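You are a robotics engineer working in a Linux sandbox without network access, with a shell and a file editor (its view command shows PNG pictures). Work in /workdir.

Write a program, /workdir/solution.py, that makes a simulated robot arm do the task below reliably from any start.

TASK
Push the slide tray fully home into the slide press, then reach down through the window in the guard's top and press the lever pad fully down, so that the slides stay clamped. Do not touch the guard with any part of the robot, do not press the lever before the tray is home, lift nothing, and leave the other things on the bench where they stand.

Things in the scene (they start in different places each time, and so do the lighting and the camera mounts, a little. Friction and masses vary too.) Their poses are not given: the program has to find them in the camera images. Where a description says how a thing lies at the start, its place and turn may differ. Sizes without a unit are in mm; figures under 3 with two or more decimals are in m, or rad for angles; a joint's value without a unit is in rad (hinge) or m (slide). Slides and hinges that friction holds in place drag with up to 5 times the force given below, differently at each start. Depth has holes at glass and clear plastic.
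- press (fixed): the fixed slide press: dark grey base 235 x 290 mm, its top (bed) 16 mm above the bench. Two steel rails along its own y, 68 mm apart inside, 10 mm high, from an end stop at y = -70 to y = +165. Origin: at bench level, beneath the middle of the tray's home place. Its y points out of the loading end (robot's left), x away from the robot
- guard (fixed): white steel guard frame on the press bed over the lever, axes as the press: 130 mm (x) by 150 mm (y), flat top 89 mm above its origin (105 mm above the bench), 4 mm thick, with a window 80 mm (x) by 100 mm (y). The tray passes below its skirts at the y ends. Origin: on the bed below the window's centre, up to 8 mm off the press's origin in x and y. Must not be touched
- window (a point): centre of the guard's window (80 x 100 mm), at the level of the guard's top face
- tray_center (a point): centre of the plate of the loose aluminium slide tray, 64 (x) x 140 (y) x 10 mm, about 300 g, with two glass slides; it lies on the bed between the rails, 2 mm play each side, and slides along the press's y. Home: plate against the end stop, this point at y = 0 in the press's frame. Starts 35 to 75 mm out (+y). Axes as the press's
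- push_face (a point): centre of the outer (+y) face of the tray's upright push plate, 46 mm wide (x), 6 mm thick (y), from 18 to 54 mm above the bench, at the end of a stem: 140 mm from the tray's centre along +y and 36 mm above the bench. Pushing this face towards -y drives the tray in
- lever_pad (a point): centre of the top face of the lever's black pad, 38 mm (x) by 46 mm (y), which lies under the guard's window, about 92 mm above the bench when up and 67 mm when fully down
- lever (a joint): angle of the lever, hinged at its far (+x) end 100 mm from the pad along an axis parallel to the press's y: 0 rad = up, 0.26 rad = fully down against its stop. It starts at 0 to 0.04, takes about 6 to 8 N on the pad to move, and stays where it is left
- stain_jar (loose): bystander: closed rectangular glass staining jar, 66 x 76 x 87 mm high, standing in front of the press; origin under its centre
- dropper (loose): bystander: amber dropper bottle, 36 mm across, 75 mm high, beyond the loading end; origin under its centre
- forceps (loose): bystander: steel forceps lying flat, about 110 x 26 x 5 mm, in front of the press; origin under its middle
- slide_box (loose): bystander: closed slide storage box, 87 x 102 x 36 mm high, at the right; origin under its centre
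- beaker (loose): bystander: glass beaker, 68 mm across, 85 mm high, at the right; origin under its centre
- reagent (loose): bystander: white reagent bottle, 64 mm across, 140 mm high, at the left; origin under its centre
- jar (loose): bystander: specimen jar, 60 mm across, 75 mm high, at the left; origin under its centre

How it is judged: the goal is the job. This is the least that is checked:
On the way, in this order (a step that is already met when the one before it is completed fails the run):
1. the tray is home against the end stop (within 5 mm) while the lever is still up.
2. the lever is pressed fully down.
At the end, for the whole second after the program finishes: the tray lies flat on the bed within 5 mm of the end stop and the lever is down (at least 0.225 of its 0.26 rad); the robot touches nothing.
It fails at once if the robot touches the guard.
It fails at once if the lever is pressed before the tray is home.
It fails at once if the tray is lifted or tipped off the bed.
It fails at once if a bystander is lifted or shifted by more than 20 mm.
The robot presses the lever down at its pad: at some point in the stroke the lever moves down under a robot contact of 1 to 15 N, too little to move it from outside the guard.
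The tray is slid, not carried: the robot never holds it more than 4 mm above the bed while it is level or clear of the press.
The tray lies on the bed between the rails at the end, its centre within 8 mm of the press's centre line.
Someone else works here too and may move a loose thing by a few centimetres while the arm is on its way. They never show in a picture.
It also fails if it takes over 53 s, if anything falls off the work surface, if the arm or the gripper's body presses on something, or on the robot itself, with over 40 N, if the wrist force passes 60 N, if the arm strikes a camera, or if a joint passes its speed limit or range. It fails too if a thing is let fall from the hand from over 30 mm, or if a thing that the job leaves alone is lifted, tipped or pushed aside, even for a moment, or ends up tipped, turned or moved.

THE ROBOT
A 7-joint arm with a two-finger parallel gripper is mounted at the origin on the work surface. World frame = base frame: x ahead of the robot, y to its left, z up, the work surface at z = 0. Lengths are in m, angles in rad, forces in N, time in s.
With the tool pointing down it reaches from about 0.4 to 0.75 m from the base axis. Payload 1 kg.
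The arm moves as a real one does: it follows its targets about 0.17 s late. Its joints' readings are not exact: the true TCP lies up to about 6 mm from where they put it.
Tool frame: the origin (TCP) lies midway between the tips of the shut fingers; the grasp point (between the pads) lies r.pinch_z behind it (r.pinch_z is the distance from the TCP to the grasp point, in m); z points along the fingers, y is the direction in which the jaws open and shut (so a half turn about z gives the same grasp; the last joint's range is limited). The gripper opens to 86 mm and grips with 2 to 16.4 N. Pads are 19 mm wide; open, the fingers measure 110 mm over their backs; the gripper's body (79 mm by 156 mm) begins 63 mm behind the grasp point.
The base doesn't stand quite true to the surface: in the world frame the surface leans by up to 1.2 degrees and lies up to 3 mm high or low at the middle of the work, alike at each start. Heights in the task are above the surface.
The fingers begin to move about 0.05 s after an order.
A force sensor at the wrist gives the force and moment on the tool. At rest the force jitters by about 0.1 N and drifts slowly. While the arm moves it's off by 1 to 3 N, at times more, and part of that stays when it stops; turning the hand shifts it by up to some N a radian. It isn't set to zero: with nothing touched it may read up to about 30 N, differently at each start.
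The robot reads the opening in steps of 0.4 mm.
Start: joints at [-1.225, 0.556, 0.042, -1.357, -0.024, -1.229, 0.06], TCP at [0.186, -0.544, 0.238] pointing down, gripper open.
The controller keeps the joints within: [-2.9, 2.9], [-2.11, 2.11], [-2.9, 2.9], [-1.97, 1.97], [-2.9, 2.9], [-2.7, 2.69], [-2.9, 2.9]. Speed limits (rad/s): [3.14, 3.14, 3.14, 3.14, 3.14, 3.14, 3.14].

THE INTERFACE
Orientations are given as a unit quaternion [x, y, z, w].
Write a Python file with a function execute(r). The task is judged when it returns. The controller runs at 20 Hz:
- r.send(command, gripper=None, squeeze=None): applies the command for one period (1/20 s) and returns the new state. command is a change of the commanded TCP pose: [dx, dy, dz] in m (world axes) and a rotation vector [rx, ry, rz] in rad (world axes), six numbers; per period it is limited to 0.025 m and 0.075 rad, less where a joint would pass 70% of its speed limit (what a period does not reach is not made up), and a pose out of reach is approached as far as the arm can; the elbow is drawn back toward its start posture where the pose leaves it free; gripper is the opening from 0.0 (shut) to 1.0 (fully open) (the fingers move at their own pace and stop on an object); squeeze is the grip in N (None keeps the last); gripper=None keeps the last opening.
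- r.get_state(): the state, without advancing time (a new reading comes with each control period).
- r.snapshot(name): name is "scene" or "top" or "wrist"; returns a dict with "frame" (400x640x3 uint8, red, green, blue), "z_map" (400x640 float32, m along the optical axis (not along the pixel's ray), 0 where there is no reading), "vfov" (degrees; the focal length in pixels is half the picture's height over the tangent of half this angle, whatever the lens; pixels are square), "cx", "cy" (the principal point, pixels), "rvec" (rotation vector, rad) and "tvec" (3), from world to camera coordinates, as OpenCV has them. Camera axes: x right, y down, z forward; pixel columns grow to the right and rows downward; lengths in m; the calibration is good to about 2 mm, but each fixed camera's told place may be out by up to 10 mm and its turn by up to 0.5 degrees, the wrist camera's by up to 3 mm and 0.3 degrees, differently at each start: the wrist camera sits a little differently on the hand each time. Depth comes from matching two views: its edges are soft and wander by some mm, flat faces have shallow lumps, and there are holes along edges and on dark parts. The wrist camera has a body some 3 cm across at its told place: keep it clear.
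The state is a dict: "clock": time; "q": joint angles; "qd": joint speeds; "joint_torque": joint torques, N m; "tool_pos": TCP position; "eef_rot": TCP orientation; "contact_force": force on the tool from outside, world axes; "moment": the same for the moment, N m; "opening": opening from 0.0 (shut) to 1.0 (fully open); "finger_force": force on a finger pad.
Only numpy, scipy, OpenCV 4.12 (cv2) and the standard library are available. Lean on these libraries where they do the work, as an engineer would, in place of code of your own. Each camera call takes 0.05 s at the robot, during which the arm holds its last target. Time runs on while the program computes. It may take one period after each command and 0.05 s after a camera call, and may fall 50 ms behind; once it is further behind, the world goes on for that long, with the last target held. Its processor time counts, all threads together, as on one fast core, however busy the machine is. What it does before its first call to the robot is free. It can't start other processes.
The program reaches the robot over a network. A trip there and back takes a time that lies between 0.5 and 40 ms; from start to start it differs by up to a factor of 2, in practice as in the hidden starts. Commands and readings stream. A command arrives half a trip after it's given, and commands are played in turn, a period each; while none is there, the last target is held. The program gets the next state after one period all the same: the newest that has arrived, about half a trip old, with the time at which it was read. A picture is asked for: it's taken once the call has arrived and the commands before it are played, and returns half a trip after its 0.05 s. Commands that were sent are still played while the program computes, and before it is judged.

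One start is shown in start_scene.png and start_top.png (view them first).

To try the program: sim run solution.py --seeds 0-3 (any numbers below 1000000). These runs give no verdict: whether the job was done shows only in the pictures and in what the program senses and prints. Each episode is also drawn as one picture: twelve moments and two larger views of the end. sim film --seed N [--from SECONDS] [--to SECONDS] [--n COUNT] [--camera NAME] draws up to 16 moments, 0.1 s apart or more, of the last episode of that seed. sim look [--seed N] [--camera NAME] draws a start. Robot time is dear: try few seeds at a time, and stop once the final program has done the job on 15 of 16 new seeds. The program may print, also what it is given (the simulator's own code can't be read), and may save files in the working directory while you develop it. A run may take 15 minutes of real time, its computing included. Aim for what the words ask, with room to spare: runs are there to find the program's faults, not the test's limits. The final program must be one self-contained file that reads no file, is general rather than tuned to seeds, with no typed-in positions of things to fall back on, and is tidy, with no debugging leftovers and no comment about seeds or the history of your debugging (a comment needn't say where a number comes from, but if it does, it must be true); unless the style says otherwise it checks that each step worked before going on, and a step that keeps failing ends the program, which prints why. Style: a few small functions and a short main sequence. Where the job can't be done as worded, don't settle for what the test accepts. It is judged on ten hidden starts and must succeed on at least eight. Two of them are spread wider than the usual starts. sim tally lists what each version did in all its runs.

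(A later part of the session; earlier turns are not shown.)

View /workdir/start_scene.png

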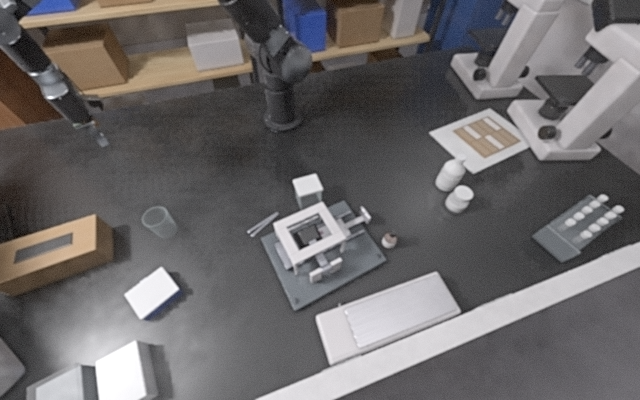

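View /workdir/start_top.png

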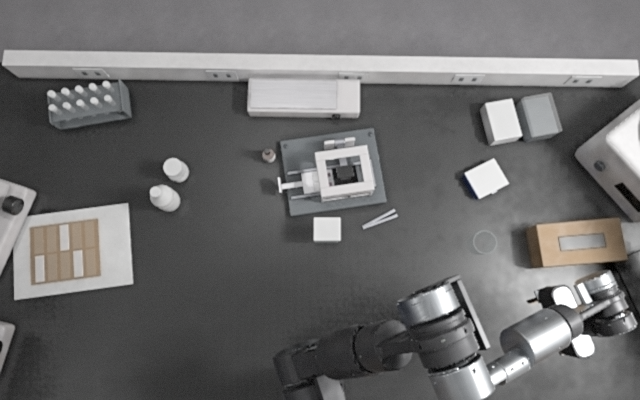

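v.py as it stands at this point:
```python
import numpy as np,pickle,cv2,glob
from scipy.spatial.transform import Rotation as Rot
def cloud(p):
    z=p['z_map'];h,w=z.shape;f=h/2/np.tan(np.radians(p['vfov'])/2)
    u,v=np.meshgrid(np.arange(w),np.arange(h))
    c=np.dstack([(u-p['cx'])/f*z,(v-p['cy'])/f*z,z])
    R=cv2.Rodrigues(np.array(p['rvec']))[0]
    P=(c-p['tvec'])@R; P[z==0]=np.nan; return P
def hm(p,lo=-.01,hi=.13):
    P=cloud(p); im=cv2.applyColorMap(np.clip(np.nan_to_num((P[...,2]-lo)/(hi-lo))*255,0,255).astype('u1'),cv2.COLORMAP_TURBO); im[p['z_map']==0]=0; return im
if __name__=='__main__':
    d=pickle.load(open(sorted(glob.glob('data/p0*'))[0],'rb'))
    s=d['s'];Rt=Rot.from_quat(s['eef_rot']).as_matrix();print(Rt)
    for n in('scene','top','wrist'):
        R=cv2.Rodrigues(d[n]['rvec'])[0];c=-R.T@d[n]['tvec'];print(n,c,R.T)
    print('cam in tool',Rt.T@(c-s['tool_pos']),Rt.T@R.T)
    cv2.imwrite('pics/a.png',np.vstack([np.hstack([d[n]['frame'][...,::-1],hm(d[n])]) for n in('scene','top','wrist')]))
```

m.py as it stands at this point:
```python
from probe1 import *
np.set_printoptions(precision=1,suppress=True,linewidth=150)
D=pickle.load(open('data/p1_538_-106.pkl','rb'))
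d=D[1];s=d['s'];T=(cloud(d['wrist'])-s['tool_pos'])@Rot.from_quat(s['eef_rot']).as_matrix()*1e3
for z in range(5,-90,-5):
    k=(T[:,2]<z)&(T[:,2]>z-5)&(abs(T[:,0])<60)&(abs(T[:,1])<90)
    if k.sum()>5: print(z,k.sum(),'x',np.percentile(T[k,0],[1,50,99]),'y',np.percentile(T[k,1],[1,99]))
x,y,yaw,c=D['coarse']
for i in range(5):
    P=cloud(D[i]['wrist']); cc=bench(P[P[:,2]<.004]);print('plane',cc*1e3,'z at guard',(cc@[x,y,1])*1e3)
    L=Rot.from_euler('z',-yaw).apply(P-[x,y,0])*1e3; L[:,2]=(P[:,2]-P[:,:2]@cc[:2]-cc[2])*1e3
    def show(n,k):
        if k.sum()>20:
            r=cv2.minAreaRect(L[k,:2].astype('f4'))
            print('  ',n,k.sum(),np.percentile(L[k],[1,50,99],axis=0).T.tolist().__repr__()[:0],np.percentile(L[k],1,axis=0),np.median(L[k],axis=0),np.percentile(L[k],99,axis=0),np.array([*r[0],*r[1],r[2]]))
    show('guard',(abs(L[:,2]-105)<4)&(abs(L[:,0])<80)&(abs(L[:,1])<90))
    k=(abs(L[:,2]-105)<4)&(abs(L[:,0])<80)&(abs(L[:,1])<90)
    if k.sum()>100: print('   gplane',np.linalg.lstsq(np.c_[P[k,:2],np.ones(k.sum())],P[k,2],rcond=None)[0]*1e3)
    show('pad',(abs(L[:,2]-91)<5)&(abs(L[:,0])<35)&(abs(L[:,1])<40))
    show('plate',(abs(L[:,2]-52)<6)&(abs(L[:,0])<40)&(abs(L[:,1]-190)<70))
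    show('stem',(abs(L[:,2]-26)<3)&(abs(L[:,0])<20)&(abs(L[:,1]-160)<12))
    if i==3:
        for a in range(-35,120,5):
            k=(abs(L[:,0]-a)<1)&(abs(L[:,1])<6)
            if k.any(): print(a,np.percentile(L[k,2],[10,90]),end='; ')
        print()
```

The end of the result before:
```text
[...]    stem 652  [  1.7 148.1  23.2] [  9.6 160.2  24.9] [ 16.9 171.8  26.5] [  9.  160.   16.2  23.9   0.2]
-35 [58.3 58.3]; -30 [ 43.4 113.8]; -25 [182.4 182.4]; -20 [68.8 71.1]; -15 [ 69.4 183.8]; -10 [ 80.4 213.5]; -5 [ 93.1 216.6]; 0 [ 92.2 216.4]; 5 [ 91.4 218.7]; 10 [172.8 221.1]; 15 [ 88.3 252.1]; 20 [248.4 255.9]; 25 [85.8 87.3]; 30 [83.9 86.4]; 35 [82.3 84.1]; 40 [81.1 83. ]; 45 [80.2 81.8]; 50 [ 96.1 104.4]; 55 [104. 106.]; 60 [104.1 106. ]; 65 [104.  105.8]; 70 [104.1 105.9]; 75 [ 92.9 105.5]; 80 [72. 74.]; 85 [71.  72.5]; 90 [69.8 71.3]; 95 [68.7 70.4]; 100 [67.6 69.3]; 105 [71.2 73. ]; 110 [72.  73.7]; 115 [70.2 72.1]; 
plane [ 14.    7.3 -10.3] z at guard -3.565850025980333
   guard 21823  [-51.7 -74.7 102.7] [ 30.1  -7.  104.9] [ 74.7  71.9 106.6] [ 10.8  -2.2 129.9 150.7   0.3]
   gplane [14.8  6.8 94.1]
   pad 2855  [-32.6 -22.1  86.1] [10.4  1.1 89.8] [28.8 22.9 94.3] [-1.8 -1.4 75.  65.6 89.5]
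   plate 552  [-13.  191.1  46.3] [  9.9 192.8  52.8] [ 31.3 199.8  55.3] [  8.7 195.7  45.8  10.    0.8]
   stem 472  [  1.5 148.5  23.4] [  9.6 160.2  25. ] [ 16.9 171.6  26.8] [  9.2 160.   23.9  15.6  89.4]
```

```bash
cd /workdir; cat > solution.py <<'E'
"""Push the slide tray home, then press the lever down through the guard's window.

Lengths are in m, forces in N. Local coordinates have the press's axes and their origin
on the bench beneath the centre of the guard's window.
"""
from collections import namedtuple

import cv2
import numpy as np
from scipy.optimize import least_squares
from scipy.spatial.transform import Rotation

PERIOD = 0.05
LAST_START = 38.0                       # s: a step begun later might overrun the time limit
ATTEMPTS = 3

GUARD_TOP = 0.105
GUARD_HALF = np.array([0.065, 0.075])
WINDOW_HALF = np.array([0.040, 0.050])
PAD_HALF = np.array([0.019, 0.023])
PAD_DOWN = 0.067                        # height of the pad with the lever against its stop
PLATE_TOP, PLATE_WIDTH, PLATE_THICKNESS = 0.054, 0.046, 0.006
FACE_HOME = 0.140                       # from the pad to the push face with the tray home
HOME_TOLERANCE, DOWN_TOLERANCE = 0.003, 0.002

FINGER_HALF = np.array([0.010, 0.015])  # the shut fingers, along the tool's x and y
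VIEWPOINT = np.array([-0.02, 0.07, 0.22])
PUSH_HEIGHT, PUSH_HOVER, PUSH_RUN_UP = 0.032, 0.100, 0.018
PRESS_HOVER = 0.130
BUMP_FORCE, SEAT_FORCE, MAX_PRESS_FORCE = 10.0, 6.0, 48.0

# The hand presses with its jaws along the window's length. It pushes with its narrow side
# to the guard, leaning away from it so that the fingertips lead.
PRESS_HAND = Rotation.from_euler("x", 180, degrees=True)
PUSH_HAND = Rotation.from_euler("xzx", [180, -90, -8], degrees=True)

View = namedtuple("View", "frame pad face")


class Failure(Exception):
    """A step that cannot be completed."""


class Frame(namedtuple("Frame", "origin rot")):
    def to_world(self, points):
        return self.rot.apply(points) + self.origin

    def to_local(self, points):
        return self.rot.apply(points - self.origin, inverse=True)


# ---------------------------------------------------------------- seeing

def point_cloud(r, camera):
    """Take a picture and return its depth readings as world points."""
    shot = r.snapshot(camera)
    depth = shot["z_map"]
    focal = depth.shape[0] / 2 / np.tan(np.radians(shot["vfov"]) / 2)
    v, u = np.nonzero(depth)
    rays = np.c_[(u - shot["cx"]) / focal, (v - shot["cy"]) / focal, np.ones(len(u))]
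    rot = Rotation.from_rotvec(np.ravel(shot["rvec"])).as_matrix()
    return (rays * depth[v, u, None] - np.ravel(shot["tvec"])) @ rot


def above(points, plane):
    return points[:, 2] - points[:, :2] @ plane[:2] - plane[2]


def fit_plane(points, plane, tolerances, what):
    """Refine z = ax + by + c on the points within each tolerance of it in turn."""
    for tolerance in tolerances:
        near = points[abs(above(points, plane)) < tolerance]
        if len(near) < 40:
            raise Failure(f"cannot see the {what}")
        plane = np.linalg.lstsq(np.c_[near[:, :2], np.ones(len(near))], near[:, 2], rcond=None)[0]
    return plane


def ring_distance(xy, yaw):
    """Signed distance from the guard's top face (negative on it) of offsets from its centre."""
    c, s = np.cos(yaw), np.sin(yaw)
    xy = abs(xy @ [[c, -s], [s, c]])
    return np.maximum((xy - GUARD_HALF).max(-1), (WINDOW_HALF - xy).min(-1))


def find_guard(r, camera):
    """Rough local frame from a fixed camera: match the guard's ring to what is at its height."""
    points = point_cloud(r, camera)
    points = points[(points[:, 0] > 0.2) & (np.hypot(points[:, 0], points[:, 1]) < 0.9)]
    low = points[abs(points[:, 2]) < 0.04][::10]
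    bench = fit_plane(low, np.array([0, 0, np.median(low[:, 2])]),
                      (0.015, 0.010, 0.006, 0.005, 0.004), "bench")
    level = points[abs(above(points, bench) - GUARD_TOP) < 0.009]
    cell = 0.004
    xs, ys = np.arange(0.2, 0.9, cell), np.arange(-0.6, 0.6, cell)
    occupied = np.float32(np.histogram2d(level[:, 0], level[:, 1], [xs, ys])[0] > 0)
    offsets = np.moveaxis(np.mgrid[-32:33, -32:33], 0, -1) * cell
    matches = []
    for yaw in np.radians(np.arange(-60, 61, 3)):
        distance = ring_distance(offsets, yaw)
        on, beside = distance < 0, (distance >= 0) & (distance < 0.02)
        score = cv2.filter2D(occupied, -1, np.float32(on / on.sum() - beside / beside.sum()))
        _, best, _, (j, i) = cv2.minMaxLoc(score)
        matches.append((best, xs[i] + cell / 2, ys[j] + cell / 2, yaw))
    best, x, y, yaw = max(matches)
    return Frame(np.array([x, y, 0.0]), Rotation.from_euler("z", yaw)) if best > 0.4 else None


def fit_guard(points, frame):
    """Refine the local frame on the guard's top face as the wrist camera sees it."""
    local = frame.to_local(points[::4])
    local = local[(abs(local[:, :2]) < GUARD_HALF + 0.03).all(1) & (local[:, 2] < GUARD_TOP + 0.03)]
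    if len(local) < 1000:
        raise Failure("cannot see the guard")
    plane = fit_plane(local, np.array([0, 0, np.percentile(local[:, 2], 90)]),
                      (0.005, 0.003, 0.0025), "guard")
    top = local[abs(above(local, plane)) < 0.0025, :2]
    fit = least_squares(lambda p: np.maximum(ring_distance(top - p[:2], p[2]) + 0.002, 0),
                        [*top.mean(0), 0.0], loss="soft_l1", f_scale=0.002, x_scale=[1, 1, 10])
    centre, yaw = fit.x[:2], fit.x[2]
    if np.mean(ring_distance(top - centre, yaw) < 0.002) < 0.95:
        raise Failure("what is at the guard's height does not have its shape")
    lean = Rotation.align_vectors([[-plane[0], -plane[1], 1]], [[0, 0, 1]])[0]
    window = np.r_[centre, centre @ plane[:2] + plane[2]]
    return Frame(frame.to_world(window - lean.apply([0, 0, GUARD_TOP])),
                 frame.rot * lean * Rotation.from_euler("z", yaw))


def find_pad(local):
    """Centre of the pad's top face: grow its plane from the middle of the window."""
    inside = local[(abs(local[:, :2]) < WINDOW_HALF - 0.003).all(1)
                   & (local[:, 2] > PAD_DOWN - 0.01) & (local[:, 2] < GUARD_TOP - 0.004)]
    middle = inside[(abs(inside[:, :2]) < 0.009).all(1)]
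    plane = fit_plane(middle, np.array([0, 0, GUARD_TOP]), (0.05, 0.003), "lever pad")
    plane = fit_plane(inside, plane, (0.002, 0.002, 0.002), "lever pad")
    top = inside[abs(above(inside, plane)) < 0.002]
    x = np.percentile(top[:, 0], 1) + PAD_HALF[0]       # the far edge merges with the lever's arm
    y = np.percentile(top[top[:, 0] < x + 0.01, 1], [2, 98]).mean()
    return np.array([x, y, plane @ [x, y, 1]])


def find_face(local, pad):
    """(x, y) of the push face, from the push plate's top edge; None if it is not in view."""
    edge = local[(abs(local[:, 0] - pad[0]) < 0.032) & (abs(local[:, 2] - PLATE_TOP) < 0.004)
                 & (local[:, 1] > 0.11) & (local[:, 1] < 0.30)]
    if len(edge) < 40:
        return None
    edge = edge[abs(edge[:, 1] - np.median(edge[:, 1])) < PLATE_THICKNESS]
    if len(edge) < 40 or abs(np.ptp(edge[:, 0]) - PLATE_WIDTH) > 0.012:
        return None
    return np.array([np.percentile(edge[:, 0], [2, 98]).mean(),
                     np.median(edge[:, 1]) + PLATE_THICKNESS / 2])


def tray_out(face, pad):
    return face[1] - pad[1] - FACE_HOME


def free_lane(local, face):
    """The x at which to push: the plate's middle, or a little aside if a thing stands close."""
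    behind = local[:, 1] - face[1]
    things = local[(behind > 0.008) & (behind < PUSH_RUN_UP + 0.045)
                   & (local[:, 2] > PUSH_HEIGHT) & (local[:, 2] < PUSH_HOVER - 0.02), 0]
    for room in (0.025, 0.018, 0.010):
        for x in face[0] + np.array([0, -0.005, 0.005, -0.010, 0.010]):
            if np.sum(abs(things - x) < FINGER_HALF[1] + room) < 30:
                return x
    raise Failure("something stands behind the push plate, where the fingers must go")


# ---------------------------------------------------------------- moving

def rest(r, seconds=0.3):
    """Hold still, and return the force then read."""
    forces = [r.send(np.zeros(6), gripper=0.0)["contact_force"] for _ in range(round(seconds / PERIOD))]
    return np.mean(forces[-2:], axis=0)


def glide(r, frame, goal, hand, speed, guarded=False):
    """Move smoothly along a line to a local pose. If guarded, return False on a bump."""
    start = r.get_state()
    shift = frame.to_world(goal) - start["tool_pos"]
    turn = (frame.rot * hand * Rotation.from_quat(start["eef_rot"]).inv()).as_rotvec()
    seconds = max(np.linalg.norm(shift) / speed, np.linalg.norm(turn) / 0.8, 0.4)
    t = np.linspace(0, 1, int(seconds / PERIOD) + 2)
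    for share in np.diff(t * t * (3 - 2 * t)):
        state = r.send(np.r_[shift, turn] * share, gripper=0.0)
        if guarded and np.linalg.norm(state["contact_force"] - start["contact_force"]) > BUMP_FORCE:
            return False
    rest(r)
    return True


def creep(r, frame, velocity, distance, zero, limit):
    """Advance at a local velocity, for a distance or until the force against it passes the limit.

    Returns the forces met on the way.
    """
    step = frame.rot.apply(velocity) * PERIOD
    length = np.linalg.norm(step)
    forces = [0.0]
    for _ in range(round(distance / length)):
        state = r.send(np.r_[step, 0, 0, 0])
        forces.append((zero - state["contact_force"]) @ step / length)
        if forces[-1] > limit:
            break
    return forces


def tip(r, frame):
    return frame.to_local(r.get_state()["tool_pos"])


# ---------------------------------------------------------------- the steps

def survey(r, frame):
    """Measure the guard, the pad and the push face in one wrist picture from above."""
    glide(r, frame, VIEWPOINT, PRESS_HAND, 0.25)
    for _ in range(ATTEMPTS):
        rest(r)
        points = point_cloud(r, "wrist")
        try:
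            fitted = fit_guard(points, frame)
            local = fitted.to_local(points)
            pad = find_pad(local)
        except Failure as failure:
            problem = failure
            continue
        face = find_face(local, pad)
        if face is not None:
            print(f"tray {1000 * tray_out(face, pad):.1f} mm out, "
                  f"pad {1000 * (pad[2] - PAD_DOWN):.1f} mm up")
            return View(fitted, pad, face)
        problem = Failure("cannot see the tray's push plate")
    raise problem


def push_tray(r, view):
    """Come down behind the push plate and drive the tray in until the end stop is felt."""
    frame, pad, face = view
    setback = FINGER_HALF[0] + PUSH_RUN_UP
    glide(r, frame, [face[0], face[1] + setback + 0.02, PUSH_HOVER + 0.05], PUSH_HAND, 0.2)
    local = frame.to_local(point_cloud(r, "wrist"))
    face = find_face(local, pad)                        # the tray may have been moved meanwhile
    if face is None:
        return
    x = free_lane(local, face)
    glide(r, frame, [x, face[1] + setback, PUSH_HOVER], PUSH_HAND, 0.1)
    if glide(r, frame, [x, face[1] + setback, PUSH_HEIGHT], PUSH_HAND, 0.05, guarded=True):
        zero = rest(r, 0.1)
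        home = pad[1] + FACE_HOME + FINGER_HALF[0]
        forces = creep(r, frame, [0, -0.03, 0], tip(r, frame)[1] - home - 0.008, zero, 2 * BUMP_FORCE)
        creep(r, frame, [0, -0.007, 0], 0.020, zero, np.median(forces[-10:]) + SEAT_FORCE)
        glide(r, frame, tip(r, frame) + [0, 0.012, 0], PUSH_HAND, 0.03)
    glide(r, frame, [*tip(r, frame)[:2], VIEWPOINT[2] - 0.04], PUSH_HAND, 0.15)


def press_lever(r, view):
    """Reach through the window and press the pad until the lever's stop is felt."""
    frame, pad, _ = view
    glide(r, frame, [pad[0], pad[1], PRESS_HOVER], PRESS_HAND, 0.12)
    face = find_face(frame.to_local(point_cloud(r, "wrist")), pad)
    if face is None or tray_out(face, pad) > HOME_TOLERANCE + 0.001:
        return
    if glide(r, frame, pad + [0, 0, 0.010], PRESS_HAND, 0.04, guarded=True):
        zero = rest(r, 0.1)
        forces = creep(r, frame, [-0.0012, 0, -0.008], tip(r, frame)[2] - PAD_DOWN - 0.005,
                       zero, MAX_PRESS_FORCE)
        creep(r, frame, [0, 0, -0.005], 0.016, zero,
              min(np.median(forces[-10:]) + SEAT_FORCE + 2, MAX_PRESS_FORCE))
    glide(r, frame, [*tip(r, frame)[:2], PRESS_HOVER + 0.01], PRESS_HAND, 0.06)


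def repeat(r, step, view, done, complaint):
    """Do a step and look again, until the look shows that it worked."""
    for _ in range(ATTEMPTS):
        if r.get_state()["clock"] > LAST_START:
            raise Failure(f"{complaint}, and time is running out")
        step(r, view)
        view = survey(r, view.frame)
        if done(view):
            return view
    raise Failure(f"{complaint} after {ATTEMPTS} attempts")


def tray_home(view):
    return tray_out(view.face, view.pad) < HOME_TOLERANCE


def lever_down(view):
    return view.pad[2] < PAD_DOWN + DOWN_TOLERANCE


def execute(r):
    try:
        frame = find_guard(r, "top") or find_guard(r, "scene")
        if frame is None:
            raise Failure("neither fixed camera shows the guard")
        view = survey(r, frame)
        view = repeat(r, push_tray, view, tray_home, "the tray is not home")
        repeat(r, press_lever, view, lever_down, "the lever is not down")
        print("done: the tray is home and the lever is down")
    except Failure as failure:
        print(f"stopped: {failure}")
E
cat > harness_tail.py <<'E'

import pickle as _pk
_execute = execute
class _Log:
    def __init__(s, r): s.r=r; s.S=[]; s.P=[]; s.pinch_z=r.pinch_z
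    def get_state(s): return s.r.get_state()
    def send(s, c, **k):
        st=s.r.send(c, **k); s.S.append((np.array(c), st)); return st
    def snapshot(s, n):
        p=s.r.snapshot(n); s.P.append((n, s.r.get_state(), p)); return p
def execute(r):
    L=_Log(r)
    try: _execute(L)
    finally:
        L.snapshot('top')
        name='data/run_%s.pkl'%('%.4f'%abs(L.P[0][2]['tvec'][1]))[2:]
        _pk.dump((L.S,L.P),open(name,'wb')); print(name)
E
python3 - <<'E'
from solution import *
import pickle
print(PUSH_HAND.as_matrix().round(2))
D=pickle.load(open('data/p1_538_-106.pkl','rb'))
class R:
    def __init__(s,d): s.d=d
    def snapshot(s,n): return s.d[n]
import time
t=time.process_time();f=find_guard(R(D),'top');print(f.origin,f.rot.as_euler('xyz',degrees=True),time.process_time()-t)
for i in (3,4):
    t=time.process_time()
    P=point_cloud(R(D[i]),'wrist');g=fit_guard(P,f);L=g.to_local(P);pad=find_pad(L);print(g.origin,g.rot.as_euler('xyz',degrees=True),pad*1e3,find_face(L,pad)*1e3,time.process_time()-t)
L=g.to_local(point_cloud(R(D[1]),'wrist'));face=find_face(L,pad);print(face*1e3,free_lane(L,face))
E
```

```text
[[ 0.   -1.   -0.  ]
 [-0.99 -0.   -0.14]
 [ 0.14  0.   -0.99]]
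[ 0.538 -0.106  0.   ] [  0.   0. -15.] 0.5058370700000001
[ 0.54960455 -0.10984124 -0.00349303] [  0.55414269  -0.73308298 -14.65201678] [ 3.75593542  1.92833016 88.95237524] [ -1.49251818 196.50373115] 0.11999214999999985
[ 0.55003594 -0.10925847 -0.0035548 ] [  0.58752099  -0.72996783 -14.74401786] [ 3.47287718  2.07113321 88.99074325] [ -1.1878352 196.8773299] 0.16251516600000016
[ -1.16352322 195.90566932] -0.001163523216048139
```

```bash
cd /workdir; cat solution.py harness_tail.py > dev.py; sim run dev.py --seeds 0
cat > trace.py <<'E'
import sys,pickle,numpy as np
from solution import *
np.set_printoptions(precision=1,suppress=True,linewidth=170)
def load(fn):
    S,P=pickle.load(open(fn,'rb'))
    class R:
        def __init__(s,p): s.p=p
        def snapshot(s,n): return s.p
    f=find_guard(R(P[0][2]),'top'); W=[(st,point_cloud(R(p),n)) for n,st,p in P if n=='wrist']
    return S,P,W,fit_guard(W[0][1],f)
if __name__=='__main__':
    S,P,W,g=load(sys.argv[1]); k=int(sys.argv[2])
    for i,(c,s) in enumerate(S):
        L=g.to_local(s['tool_pos'])*1e3
        if L[2]<103 and i%k==0: print('%.2f'%s['clock'],L,g.rot.apply(c[:3],inverse=True)*2e4,g.rot.apply(s['contact_force']-S[0][1]['contact_force'],inverse=True))
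E
python3 trace.py $(ls -t data/run*|head -1) 2
```

```text
seed 0: ran (30.37 s, 0.18 s of it while the program computed)
  peaks (forces smoothed over 0.04 s; joint_speed as a share of its limit): {'wrist_N': 19.54, 'joint_speed': 0.43}
  printed:
    tray 70.9 mm out, pad 23.6 mm up
    tray -1.1 mm out, pad 23.7 mm up
    tray -1.4 mm out, pad -0.3 mm up
    done: the tray is home and the lever is down
    data/run_5101.pkl
seed 0 drawn, picture: /workdir/pics/film_5_0.png
1 run
6.77 [ -2.5 234.3 102.4] [-0.1 -0.  -4.9] [ 0.7  0.2 -0.2]
6.87 [ -2.7 234.1 101.7] [ -0.4  -0.  -23.1] [ 0.6  0.3 -0.1]
6.97 [ -2.6 234.1 100.9] [ -0.6  -0.  -38.4] [ 0.5  0.1 -0. ]
7.07 [ -2.4 234.3  99.4] [ -0.8  -0.  -50.9] [0.6 0.1 0.4]
7.17 [ -2.7 234.   95.4] [ -1.   -0.  -60.7] [0.7 0.7 0.9]
7.27 [ -2.9 234.   90.3] [ -1.1  -0.  -67.7] [ 0.5  0.5 -0.2]
7.37 [ -3.  233.9  84.3] [ -1.2  -0.  -71.8] [1.  0.3 0.1]
7.47 [ -3.1 233.9  77.7] [ -1.2  -0.  -73.2] [ 0.6  0.3 -0.1]
7.57 [ -3.2 233.9  70.7] [ -1.2  -0.  -71.8] [ 0.9  0.5 -0.4]
7.67 [ -3.4 233.9  63.5] [ -1.1  -0.  -67.7] [ 0.4  0.2 -0.6]
7.77 [ -3.5 233.9  56.4] [ -1.   -0.  -60.7] [ 0.6  0.4 -0. ]
7.87 [ -3.6 233.9  49.7] [ -0.8  -0.  -50.9] [1.1 0.3 0.4]
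7.97 [ -3.8 233.9  43.6] [ -0.6  -0.  -38.4] [0.7 0.1 0. ]
8.07 [ -3.8 233.8  38.5] [ -0.4  -0.  -23.1] [ 0.5  0.6 -0.1]
8.17 [ -3.9 233.8  34.6] [-0.1 -0.  -4.9] [ 0.5 -0.  -0.1]
8.27 [ -4.  233.8  32.3] [0. 0. 0.] [ 0.8  0.1 -0.1]
8.37 [ -3.9 233.9  31.4] [0. 0. 0.] [ 0.8 -0.3  0.1]
8.47 [ -3.8 233.9  31.2] [0. 0. 0.] [ 0.6 -0.1  0.3]
8.57 [ -3.9 233.9  30.9] [0. 0. 0.] [0.8 0.1 0. ]
8.67 [ -4.  233.8  30.7] [  0. -30.   0.] [ 0.8 -0.1  0. ]
8.77 [ -4.3 232.8  30. ] [  0. -30.   0.] [ 1.3  0.5 -0.1]
8.87 [ -4.8 229.6  28.7] [  0. -30.   0.] [ 0.5  0.2 -0.5]
8.97 [ -5.1 226.2  27.4] [  0. -30.   0.] [ 0.7 -0.5  0.1]
9.07 [ -5.  223.4  28.1] [  0. -30.   0.] [ 0.4 -0.4 -0.2]
9.17 [ -4.3 221.1  29.5] [  0. -30.   0.] [ 1.   0.2 -0.2]
9.27 [ -4.2 218.4  30.1] [  0. -30.   0.] [1.1 0.3 0.1]
9.37 [ -4.1 215.5  30.5] [  0. -30.   0.] [ 1.1  0.4 -0.3]
9.47 [ -3.9 213.2  30.7] [  0. -30.   0.] [ 0.9  0.6 -0.3]
9.57 [ -4.3 210.6  30.7] [  0. -30.   0.] [ 0.9  0.7 -0.3]
9.67 [ -4.2 207.3  30.7] [  0. -30.   0.] [1.  0.2 0.1]
9.77 [ -4.2 204.5  30.7] [  0. -30.   0.] [ 0.7  0.8 -0.1]
9.87 [ -4.3 201.8  30.7] [  0. -30.   0.] [ 0.7  0.7 -0.1]
9.97 [ -4.3 198.9  30.7] [  0. -30.   0.] [ 0.2  0.6 -0. ]
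10.07 [ -4.4 196.2  30.7] [  0. -30.   0.] [0.8 1.2 0.2]
10.17 [ -4.5 193.4  30.6] [  0. -30.   0.] [0.6 1.4 0.5]
10.27 [ -4.5 190.   30.6] [  0. -30.   0.] [ 0.5  0.7 -0. ]
10.37 [ -4.2 186.   30.7] [  0. -30.   0.] [ 0.9  0.4 -0.1]
10.47 [ -4.1 182.7  30.7] [  0. -30.   0.] [ 1.1  1.3 -0.1]
10.57 [ -4.1 179.8  30.7] [  0. -30.   0.] [ 0.8  0.6 -0. ]
10.67 [ -4.1 176.7  30.8] [  0. -30.   0.] [1.4 0.6 0.4]
10.77 [ -4.  173.5  30.8] [  0. -30.   0.] [0.5 0.4 0. ]
10.87 [ -4.  170.5  30.8] [  0. -30.   0.] [ 0.5  0.5 -0.2]
10.97 [ -4.  167.6  30.8] [  0. -30.   0.] [ 0.9  1.  -0.6]
11.07 [ -3.9 164.5  30.9] [  0. -30.   0.] [ 1.   0.9 -0.7]
11.17 [ -3.9 161.6  30.9] [  0. -30.   0.] [ 0.1  0.7 -0.7]
11.27 [ -3.9 158.6  30.9] [  0. -30.   0.] [ 0.5  0.6 -0.2]
11.37 [ -3.9 155.6  30.9] [-0. -7. -0.] [ 0.5  0.5 -0.3]
11.47 [ -3.9 152.6  30.9] [-0. -7. -0.] [ 0.7  0.5 -1. ]
11.57 [ -3.8 150.9  31. ] [-0. -7. -0.] [ 0.7  0.8 -0.3]
11.67 [ -3.8 150.5  30.9] [-0. -7. -0.] [ 0.8  0.7 -0. ]
11.77 [ -3.9 149.8  30.9] [-0. -7. -0.] [ 0.9  0.7 -0. ]
11.87 [ -3.9 149.2  30.9] [-0. -7. -0.] [0.7 0.7 0.1]
11.97 [ -3.8 148.4  30.9] [-0. -7. -0.] [ 1.1  1.  -0.3]
12.07 [ -3.8 147.1  30.9] [-0. -7. -0.] [ 1.2  0.6 -0.2]
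12.17 [ -3.8 146.6  30.9] [-0. -7. -0.] [ 0.9  0.9 -0.1]
12.27 [ -3.8 146.   30.9] [-0. -7. -0.] [0.7 0.9 0. ]
12.37 [ -3.8 145.4  30.9] [-0. -7. -0.] [0.8 1.1 0.2]
12.47 [ -3.8 144.8  30.9] [-0. -7. -0.] [0.6 1.3 0.5]
12.57 [ -3.8 143.9  30.9] [-0. -7. -0.] [0.7 1.5 0. ]
12.67 [ -3.8 142.7  30.9] [-0. -7. -0.] [0.7 0.7 0.1]
12.77 [ -3.8 142.3  30.9] [-0. -7. -0.] [0.8 1.1 0.3]
12.87 [ -3.8 141.7  30.9] [-0. -7. -0.] [0.9 1.  0.4]
12.97 [ -3.8 141.2  30.9] [-0. -7. -0.] [1.  1.1 0.9]
13.07 [ -3.8 141.2  30.9] [-0. -7. -0.] [1.  1.8 0.8]
13.17 [ -3.8 141.1  30.9] [-0. -7. -0.] [0.6 2.6 1.2]
13.27 [ -3.8 141.1  31. ] [-0. -7. -0.] [0.3 3.7 1.1]
13.37 [ -3.8 141.   30.9] [-0. -7. -0.] [0.1 4.7 1.6]
13.47 [ -3.7 141.   31. ] [-0. -7. -0.] [-0.2  6.   1.9]
13.57 [ -3.7 141.   31. ] [-0. -7. -0.] [-0.6  6.6  2.1]
13.67 [ -3.7 141.   31. ] [ 0.   8.2 -0. ] [-0.3  7.1  2.2]
13.77 [ -3.7 141.   31. ] [ 0.  31.9 -0. ] [-0.5  7.3  2.3]
13.87 [ -3.7 141.   31. ] [ 0.  39.8 -0. ] [-0.5  7.3  2.4]
13.97 [ -3.9 140.9  31. ] [ 0.  31.9 -0. ] [0.2 6.4 0.6]
14.07 [ -4.4 141.   31.8] [ 0.   8.2 -0. ] [ 1.1  4.1 -1.4]
14.17 [ -4.3 141.1  33.2] [0. 0. 0.] [ 0.7  1.3 -0.6]
14.27 [ -4.  141.7  32.6] [0. 0. 0.] [ 0.7 -0.4 -0.1]
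14.37 [ -3.8 143.5  31.9] [0. 0. 0.] [ 0.6  0.1 -0.2]
14.47 [ -3.7 144.5  31.6] [ 0.  -0.  61.5] [ 1.  -0.1 -0. ]
14.57 [ -4.2 144.7  32. ] [  0.   -0.  128.1] [ 1.  -0.3  0.1]
14.67 [ -6.3 143.8  34.1] [  0.  -0. 177.] [ 0.6  0.1 -1.5]
14.77 [ -5.3 143.9  47. ] [  0.   -0.  208.1] [0.9 0.5 0.4]
14.87 [ -4.  145.1  65.4] [  0.   -0.  221.4] [ 0.5 -0.5 -1.5]
14.97 [ -3.8 144.9  85.4] [  0.   -0.  216.9] [ 0.3 -0.2  0.2]
20.64 [  0.8  -5.  102.3] [0. 0. 0.] [-0.4 -0.5 -0.3]
20.74 [  0.9  -5.  101.1] [0. 0. 0.] [-0.9 -0.3 -0.2]
20.84 [  0.9  -5.  100.7] [0. 0. 0.] [-0.7 -0.3  0.3]
20.94 [  0.6  -5.1 100.5] [0. 0. 0.] [-0.8 -0.5  0.1]
21.04 [  0.2  -5.2 100.3] [-1.2  0.  -8. ] [-0.9 -0.3  0.2]
21.14 [ 0.  -5.2 99.9] [-1.2  0.  -8. ] [-0.9 -0.1  0.4]
21.24 [-0.  -5.2 99.2] [-1.2  0.  -8. ] [-0.7 -0.2  0.4]
21.34 [-0.  -5.1 98.5] [-1.2  0.  -8. ] [-0.8 -0.2  0.4]
21.44 [ 0.  -5.1 97.8] [-1.2  0.  -8. ] [-1.  -0.1  0.5]
21.54 [ 0.1 -5.1 97. ] [-1.2  0.  -8. ] [-1.1 -0.1  0.3]
21.64 [ 0.2 -5.  96.3] [-1.2  0.  -8. ] [-0.8  0.1 -0.1]
21.74 [ 0.3 -5.  95.7] [-1.2  0.  -8. ] [-0.8 -0.1  0. ]
21.84 [ 0.4 -5.  94.9] [-1.2  0.  -8. ] [-0.5  0.1  0.3]
21.94 [ 0.5 -4.9 94.2] [-1.2  0.  -8. ] [-0.7  0.1  0.4]
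22.04 [ 0.6 -4.9 93.6] [-1.2  0.  -8. ] [-1.1 -0.1  1.5]
22.14 [ 0.6 -4.9 93.4] [-1.2  0.  -8. ] [-1.8  0.2  4.6]
22.24 [ 0.7 -4.9 93.3] [-1.2  0.  -8. ] [-2.9  0.4  8.5]
22.34 [ 0.6 -4.9 93. ] [-1.2  0.  -8. ] [-3.2  0.6  9.7]
22.44 [ 0.3 -4.9 92.2] [-1.2  0.  -8. ] [-3.5  0.6  9.8]
22.54 [ 0.1 -4.9 91.3] [-1.2  0.  -8. ] [-3.3  0.4  9.6]
22.64 [-0.2 -4.9 90.5] [-1.2  0.  -8. ] [-3.6  0.1  9.7]
22.74 [-0.4 -5.  89.6] [-1.2  0.  -8. ] [-3.5  0.2  9.8]
22.84 [-0.6 -4.9 88.8] [-1.2  0.  -8. ] [-3.3  0.6  9.5]
22.94 [-0.8 -5.  88. ] [-1.2  0.  -8. ] [-3.8  0.6  9.7]
23.04 [-1.  -5.  87.1] [-1.2  0.  -8. ] [-3.6  0.1  9.8]
23.14 [-1.2 -5.  86.3] [-1.2  0.  -8. ] [-3.7  0.3  9.6]
23.24 [-1.4 -5.  85.4] [-1.2  0.  -8. ] [-4.   0.1  9.7]
23.34 [-1.6 -5.  84.6] [-1.2  0.  -8. ] [-3.7  0.3  9.5]
23.44 [-1.8 -5.  83.8] [-1.2  0.  -8. ] [-4.1  0.4  9.4]
23.54 [-2. -5. 83.] [-1.2  0.  -8. ] [-3.9  0.5  9.5]
23.64 [-2.1 -5.  82.1] [-1.2  0.  -8. ] [-4.   0.1  9.3]
23.74 [-2.3 -5.  81.3] [-1.2  0.  -8. ] [-3.9  0.1  9.4]
23.84 [-2.5 -5.  80.5] [-1.2  0.  -8. ] [-3.7  0.1  9.4]
23.94 [-2.6 -5.  79.7] [-1.2  0.  -8. ] [-3.6  0.3  9.3]
24.04 [-2.7 -5.1 78.8] [-1.2  0.  -8. ] [-4.1  0.2  8.9]
24.14 [-2.9 -5.1 78. ] [-1.2  0.  -8. ] [-3.9  0.2  9.1]
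24.24 [-3.  -5.1 77.2] [-1.2  0.  -8. ] [-3.4  0.1  9.2]
24.34 [-3.1 -5.1 76.4] [-1.2  0.  -8. ] [-3.7 -0.3  9.4]
24.44 [-3.2 -5.1 75.6] [-1.2  0.  -8. ] [-3.9 -0.3  9.3]
24.54 [-3.3 -5.1 74.8] [-0.  0. -5.] [-4.   0.   9.3]
24.64 [-3.4 -5.1 74.1] [-0.  0. -5.] [-4.   0.3  9.1]
24.74 [-3.5 -5.1 73.5] [-0.  0. -5.] [-4.3 -0.1  9.2]
24.84 [-3.6 -5.1 72.9] [-0.  0. -5.] [-3.9  0.3  9.1]
24.94 [-3.6 -5.1 72.4] [-0.  0. -5.] [-4.2  0.3  8.8]
25.04 [-3.7 -5.1 71.9] [-0.  0. -5.] [-4.1 -0.1  8.9]
25.14 [-3.7 -5.1 71.4] [-0.  0. -5.] [-4.2 -0.1  9. ]
25.24 [-3.8 -5.1 70.9] [-0.  0. -5.] [-4.1 -0.2  9. ]
25.34 [-3.8 -5.1 70.3] [-0.  0. -5.] [-4.5  0.1  8.9]
25.44 [-3.9 -5.1 69.8] [-0.  0. -5.] [-4.3  0.2  8.9]
25.54 [-3.9 -5.1 69.3] [-0.  0. -5.] [-4.2  0.   9. ]
25.64 [-4.  -5.1 68.8] [-0.  0. -5.] [-4.5  0.2  9. ]
25.74 [-4.  -5.1 68.3] [-0.  0. -5.] [-4.4  0.2  9.6]
25.84 [-4.  -5.1 67.8] [-0.  0. -5.] [-4.6  0.1  9.7]
25.94 [-4.  -5.1 67.4] [-0.  0. -5.] [-4.6  0.1  9.8]
26.04 [-4.  -5.1 67.2] [-0.  0. -5.] [-5.1  0.2 12. ]
26.14 [-4.  -5.1 67.2] [-0.  0. -5.] [-5.6  0.5 14.5]
26.24 [-4.  -5.2 67.1] [-0.  0. -5.] [-6.3  0.6 17.1]
26.34 [-4.  -5.1 67.1] [ 0.  -0.  19.7] [-6.7  0.7 19.1]
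26.44 [-4.  -5.2 67.1] [ 0.  -0.  42.1] [-6.6  0.8 19. ]
26.54 [-4.1 -5.2 67.1] [ 0. -0. 60.] [-5.9  1.  17.6]
26.64 [-4.1 -5.1 67.2] [ 0.  -0.  73.5] [-1.5  0.2  5.4]
26.74 [-7.7 -5.6 69.4] [ 0.  -0.  82.4] [-1.7 -0.9 -0.8]
26.84 [-6.3 -5.4 78.1] [ 0.  -0.  86.9] [-2.2 -0.9 -0.1]
26.94 [-4.8 -4.9 88.1] [ 0.  -0.  86.9] [-1.  -0.   0.1]
27.04 [-4.2 -4.6 97.7] [ 0.  -0.  82.4] [-1.  -0.7  0.5]
```

View /workdir/pics/film_5_0.png

```bash
cd /workdir; python3 - <<'E'
from trace import *
import v
S,P,W,g=load('data/run_5101.pkl')
for st,pts in W:
    L=g.to_local(pts)
    try:
        h=fit_guard(pts,g); pad=find_pad(h.to_local(pts)); print(round(st['clock'],1),g.to_local(h.origin)*1e3,pad*1e3,find_face(h.to_local(pts),pad)*1e3)
    except Exception as e: print(round(st['clock'],1),e,find_face(L,[0,0,0])*1e3)
ims=[p['frame'][...,::-1] for n,s,p in P]
cv2.imwrite('pics/a.png',np.vstack([np.hstack([ims[0],ims[-1]]),np.hstack(ims[1:3]),np.hstack(ims[3:5])]))
E
```

View /workdir/pics/a.png

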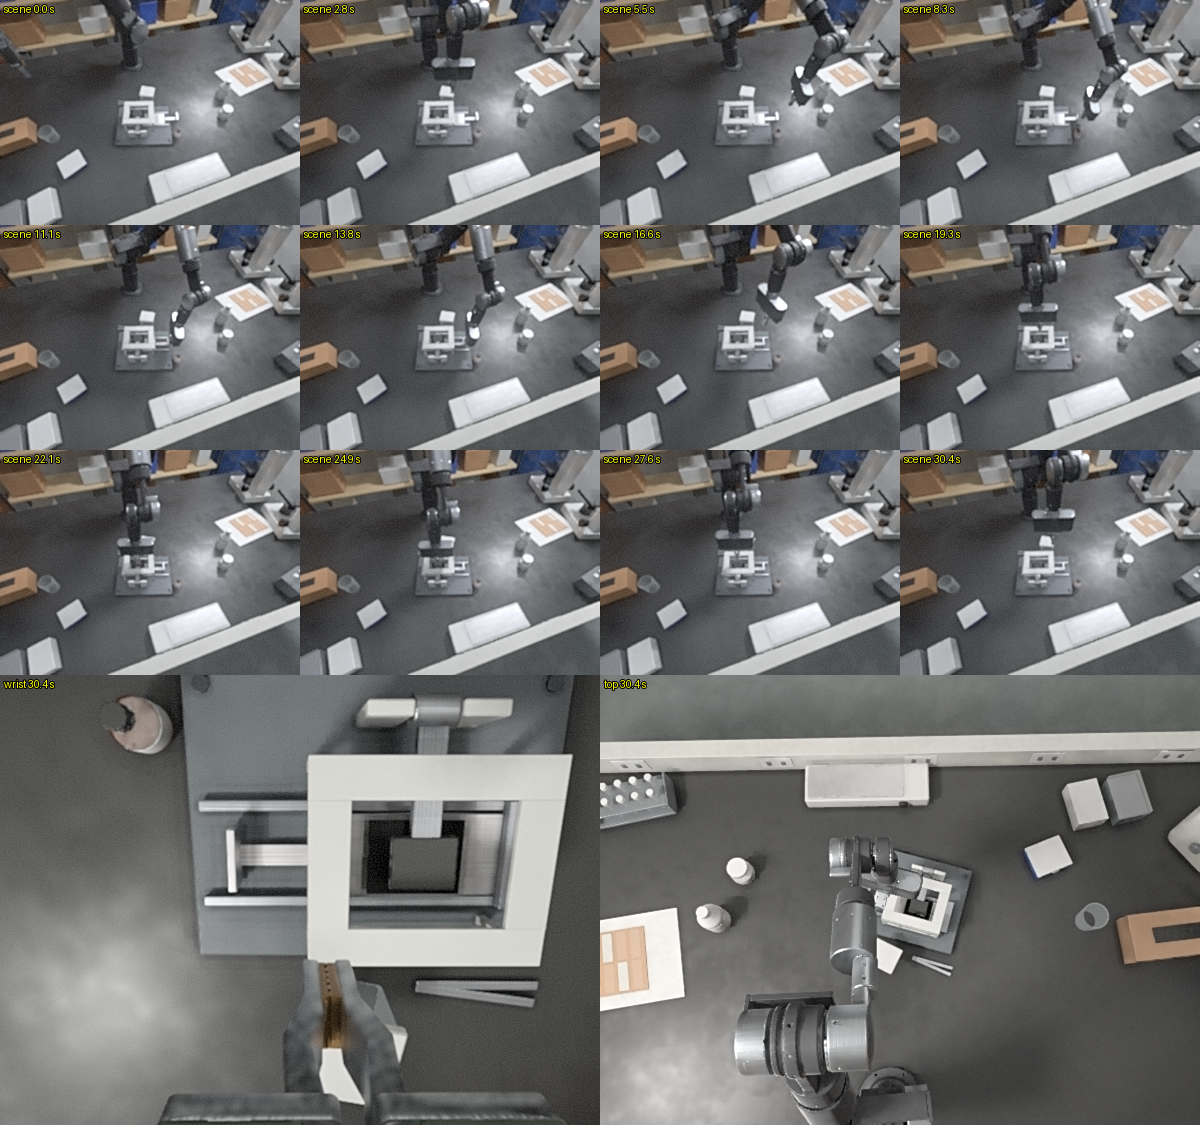

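```text
3.4 [-0. -0. -0.] [ 0.8 -6.4 90.6] [ -5.2 204.5]
5.9 cannot see the guard [ -3.6 206.4]
18.4 [ 0.1 -0.1  0. ] [ 0.6 -6.4 90.7] [ -5.4 132.6]
19.8 [-0.1 -1.4  0.7] [ 1.4 -6.5 90.5] [ -5.1 132. ]
29.0 [ 0.1 -0.1  0.1] [-3.6 -6.3 66.7] [ -5.1 132.4]
```

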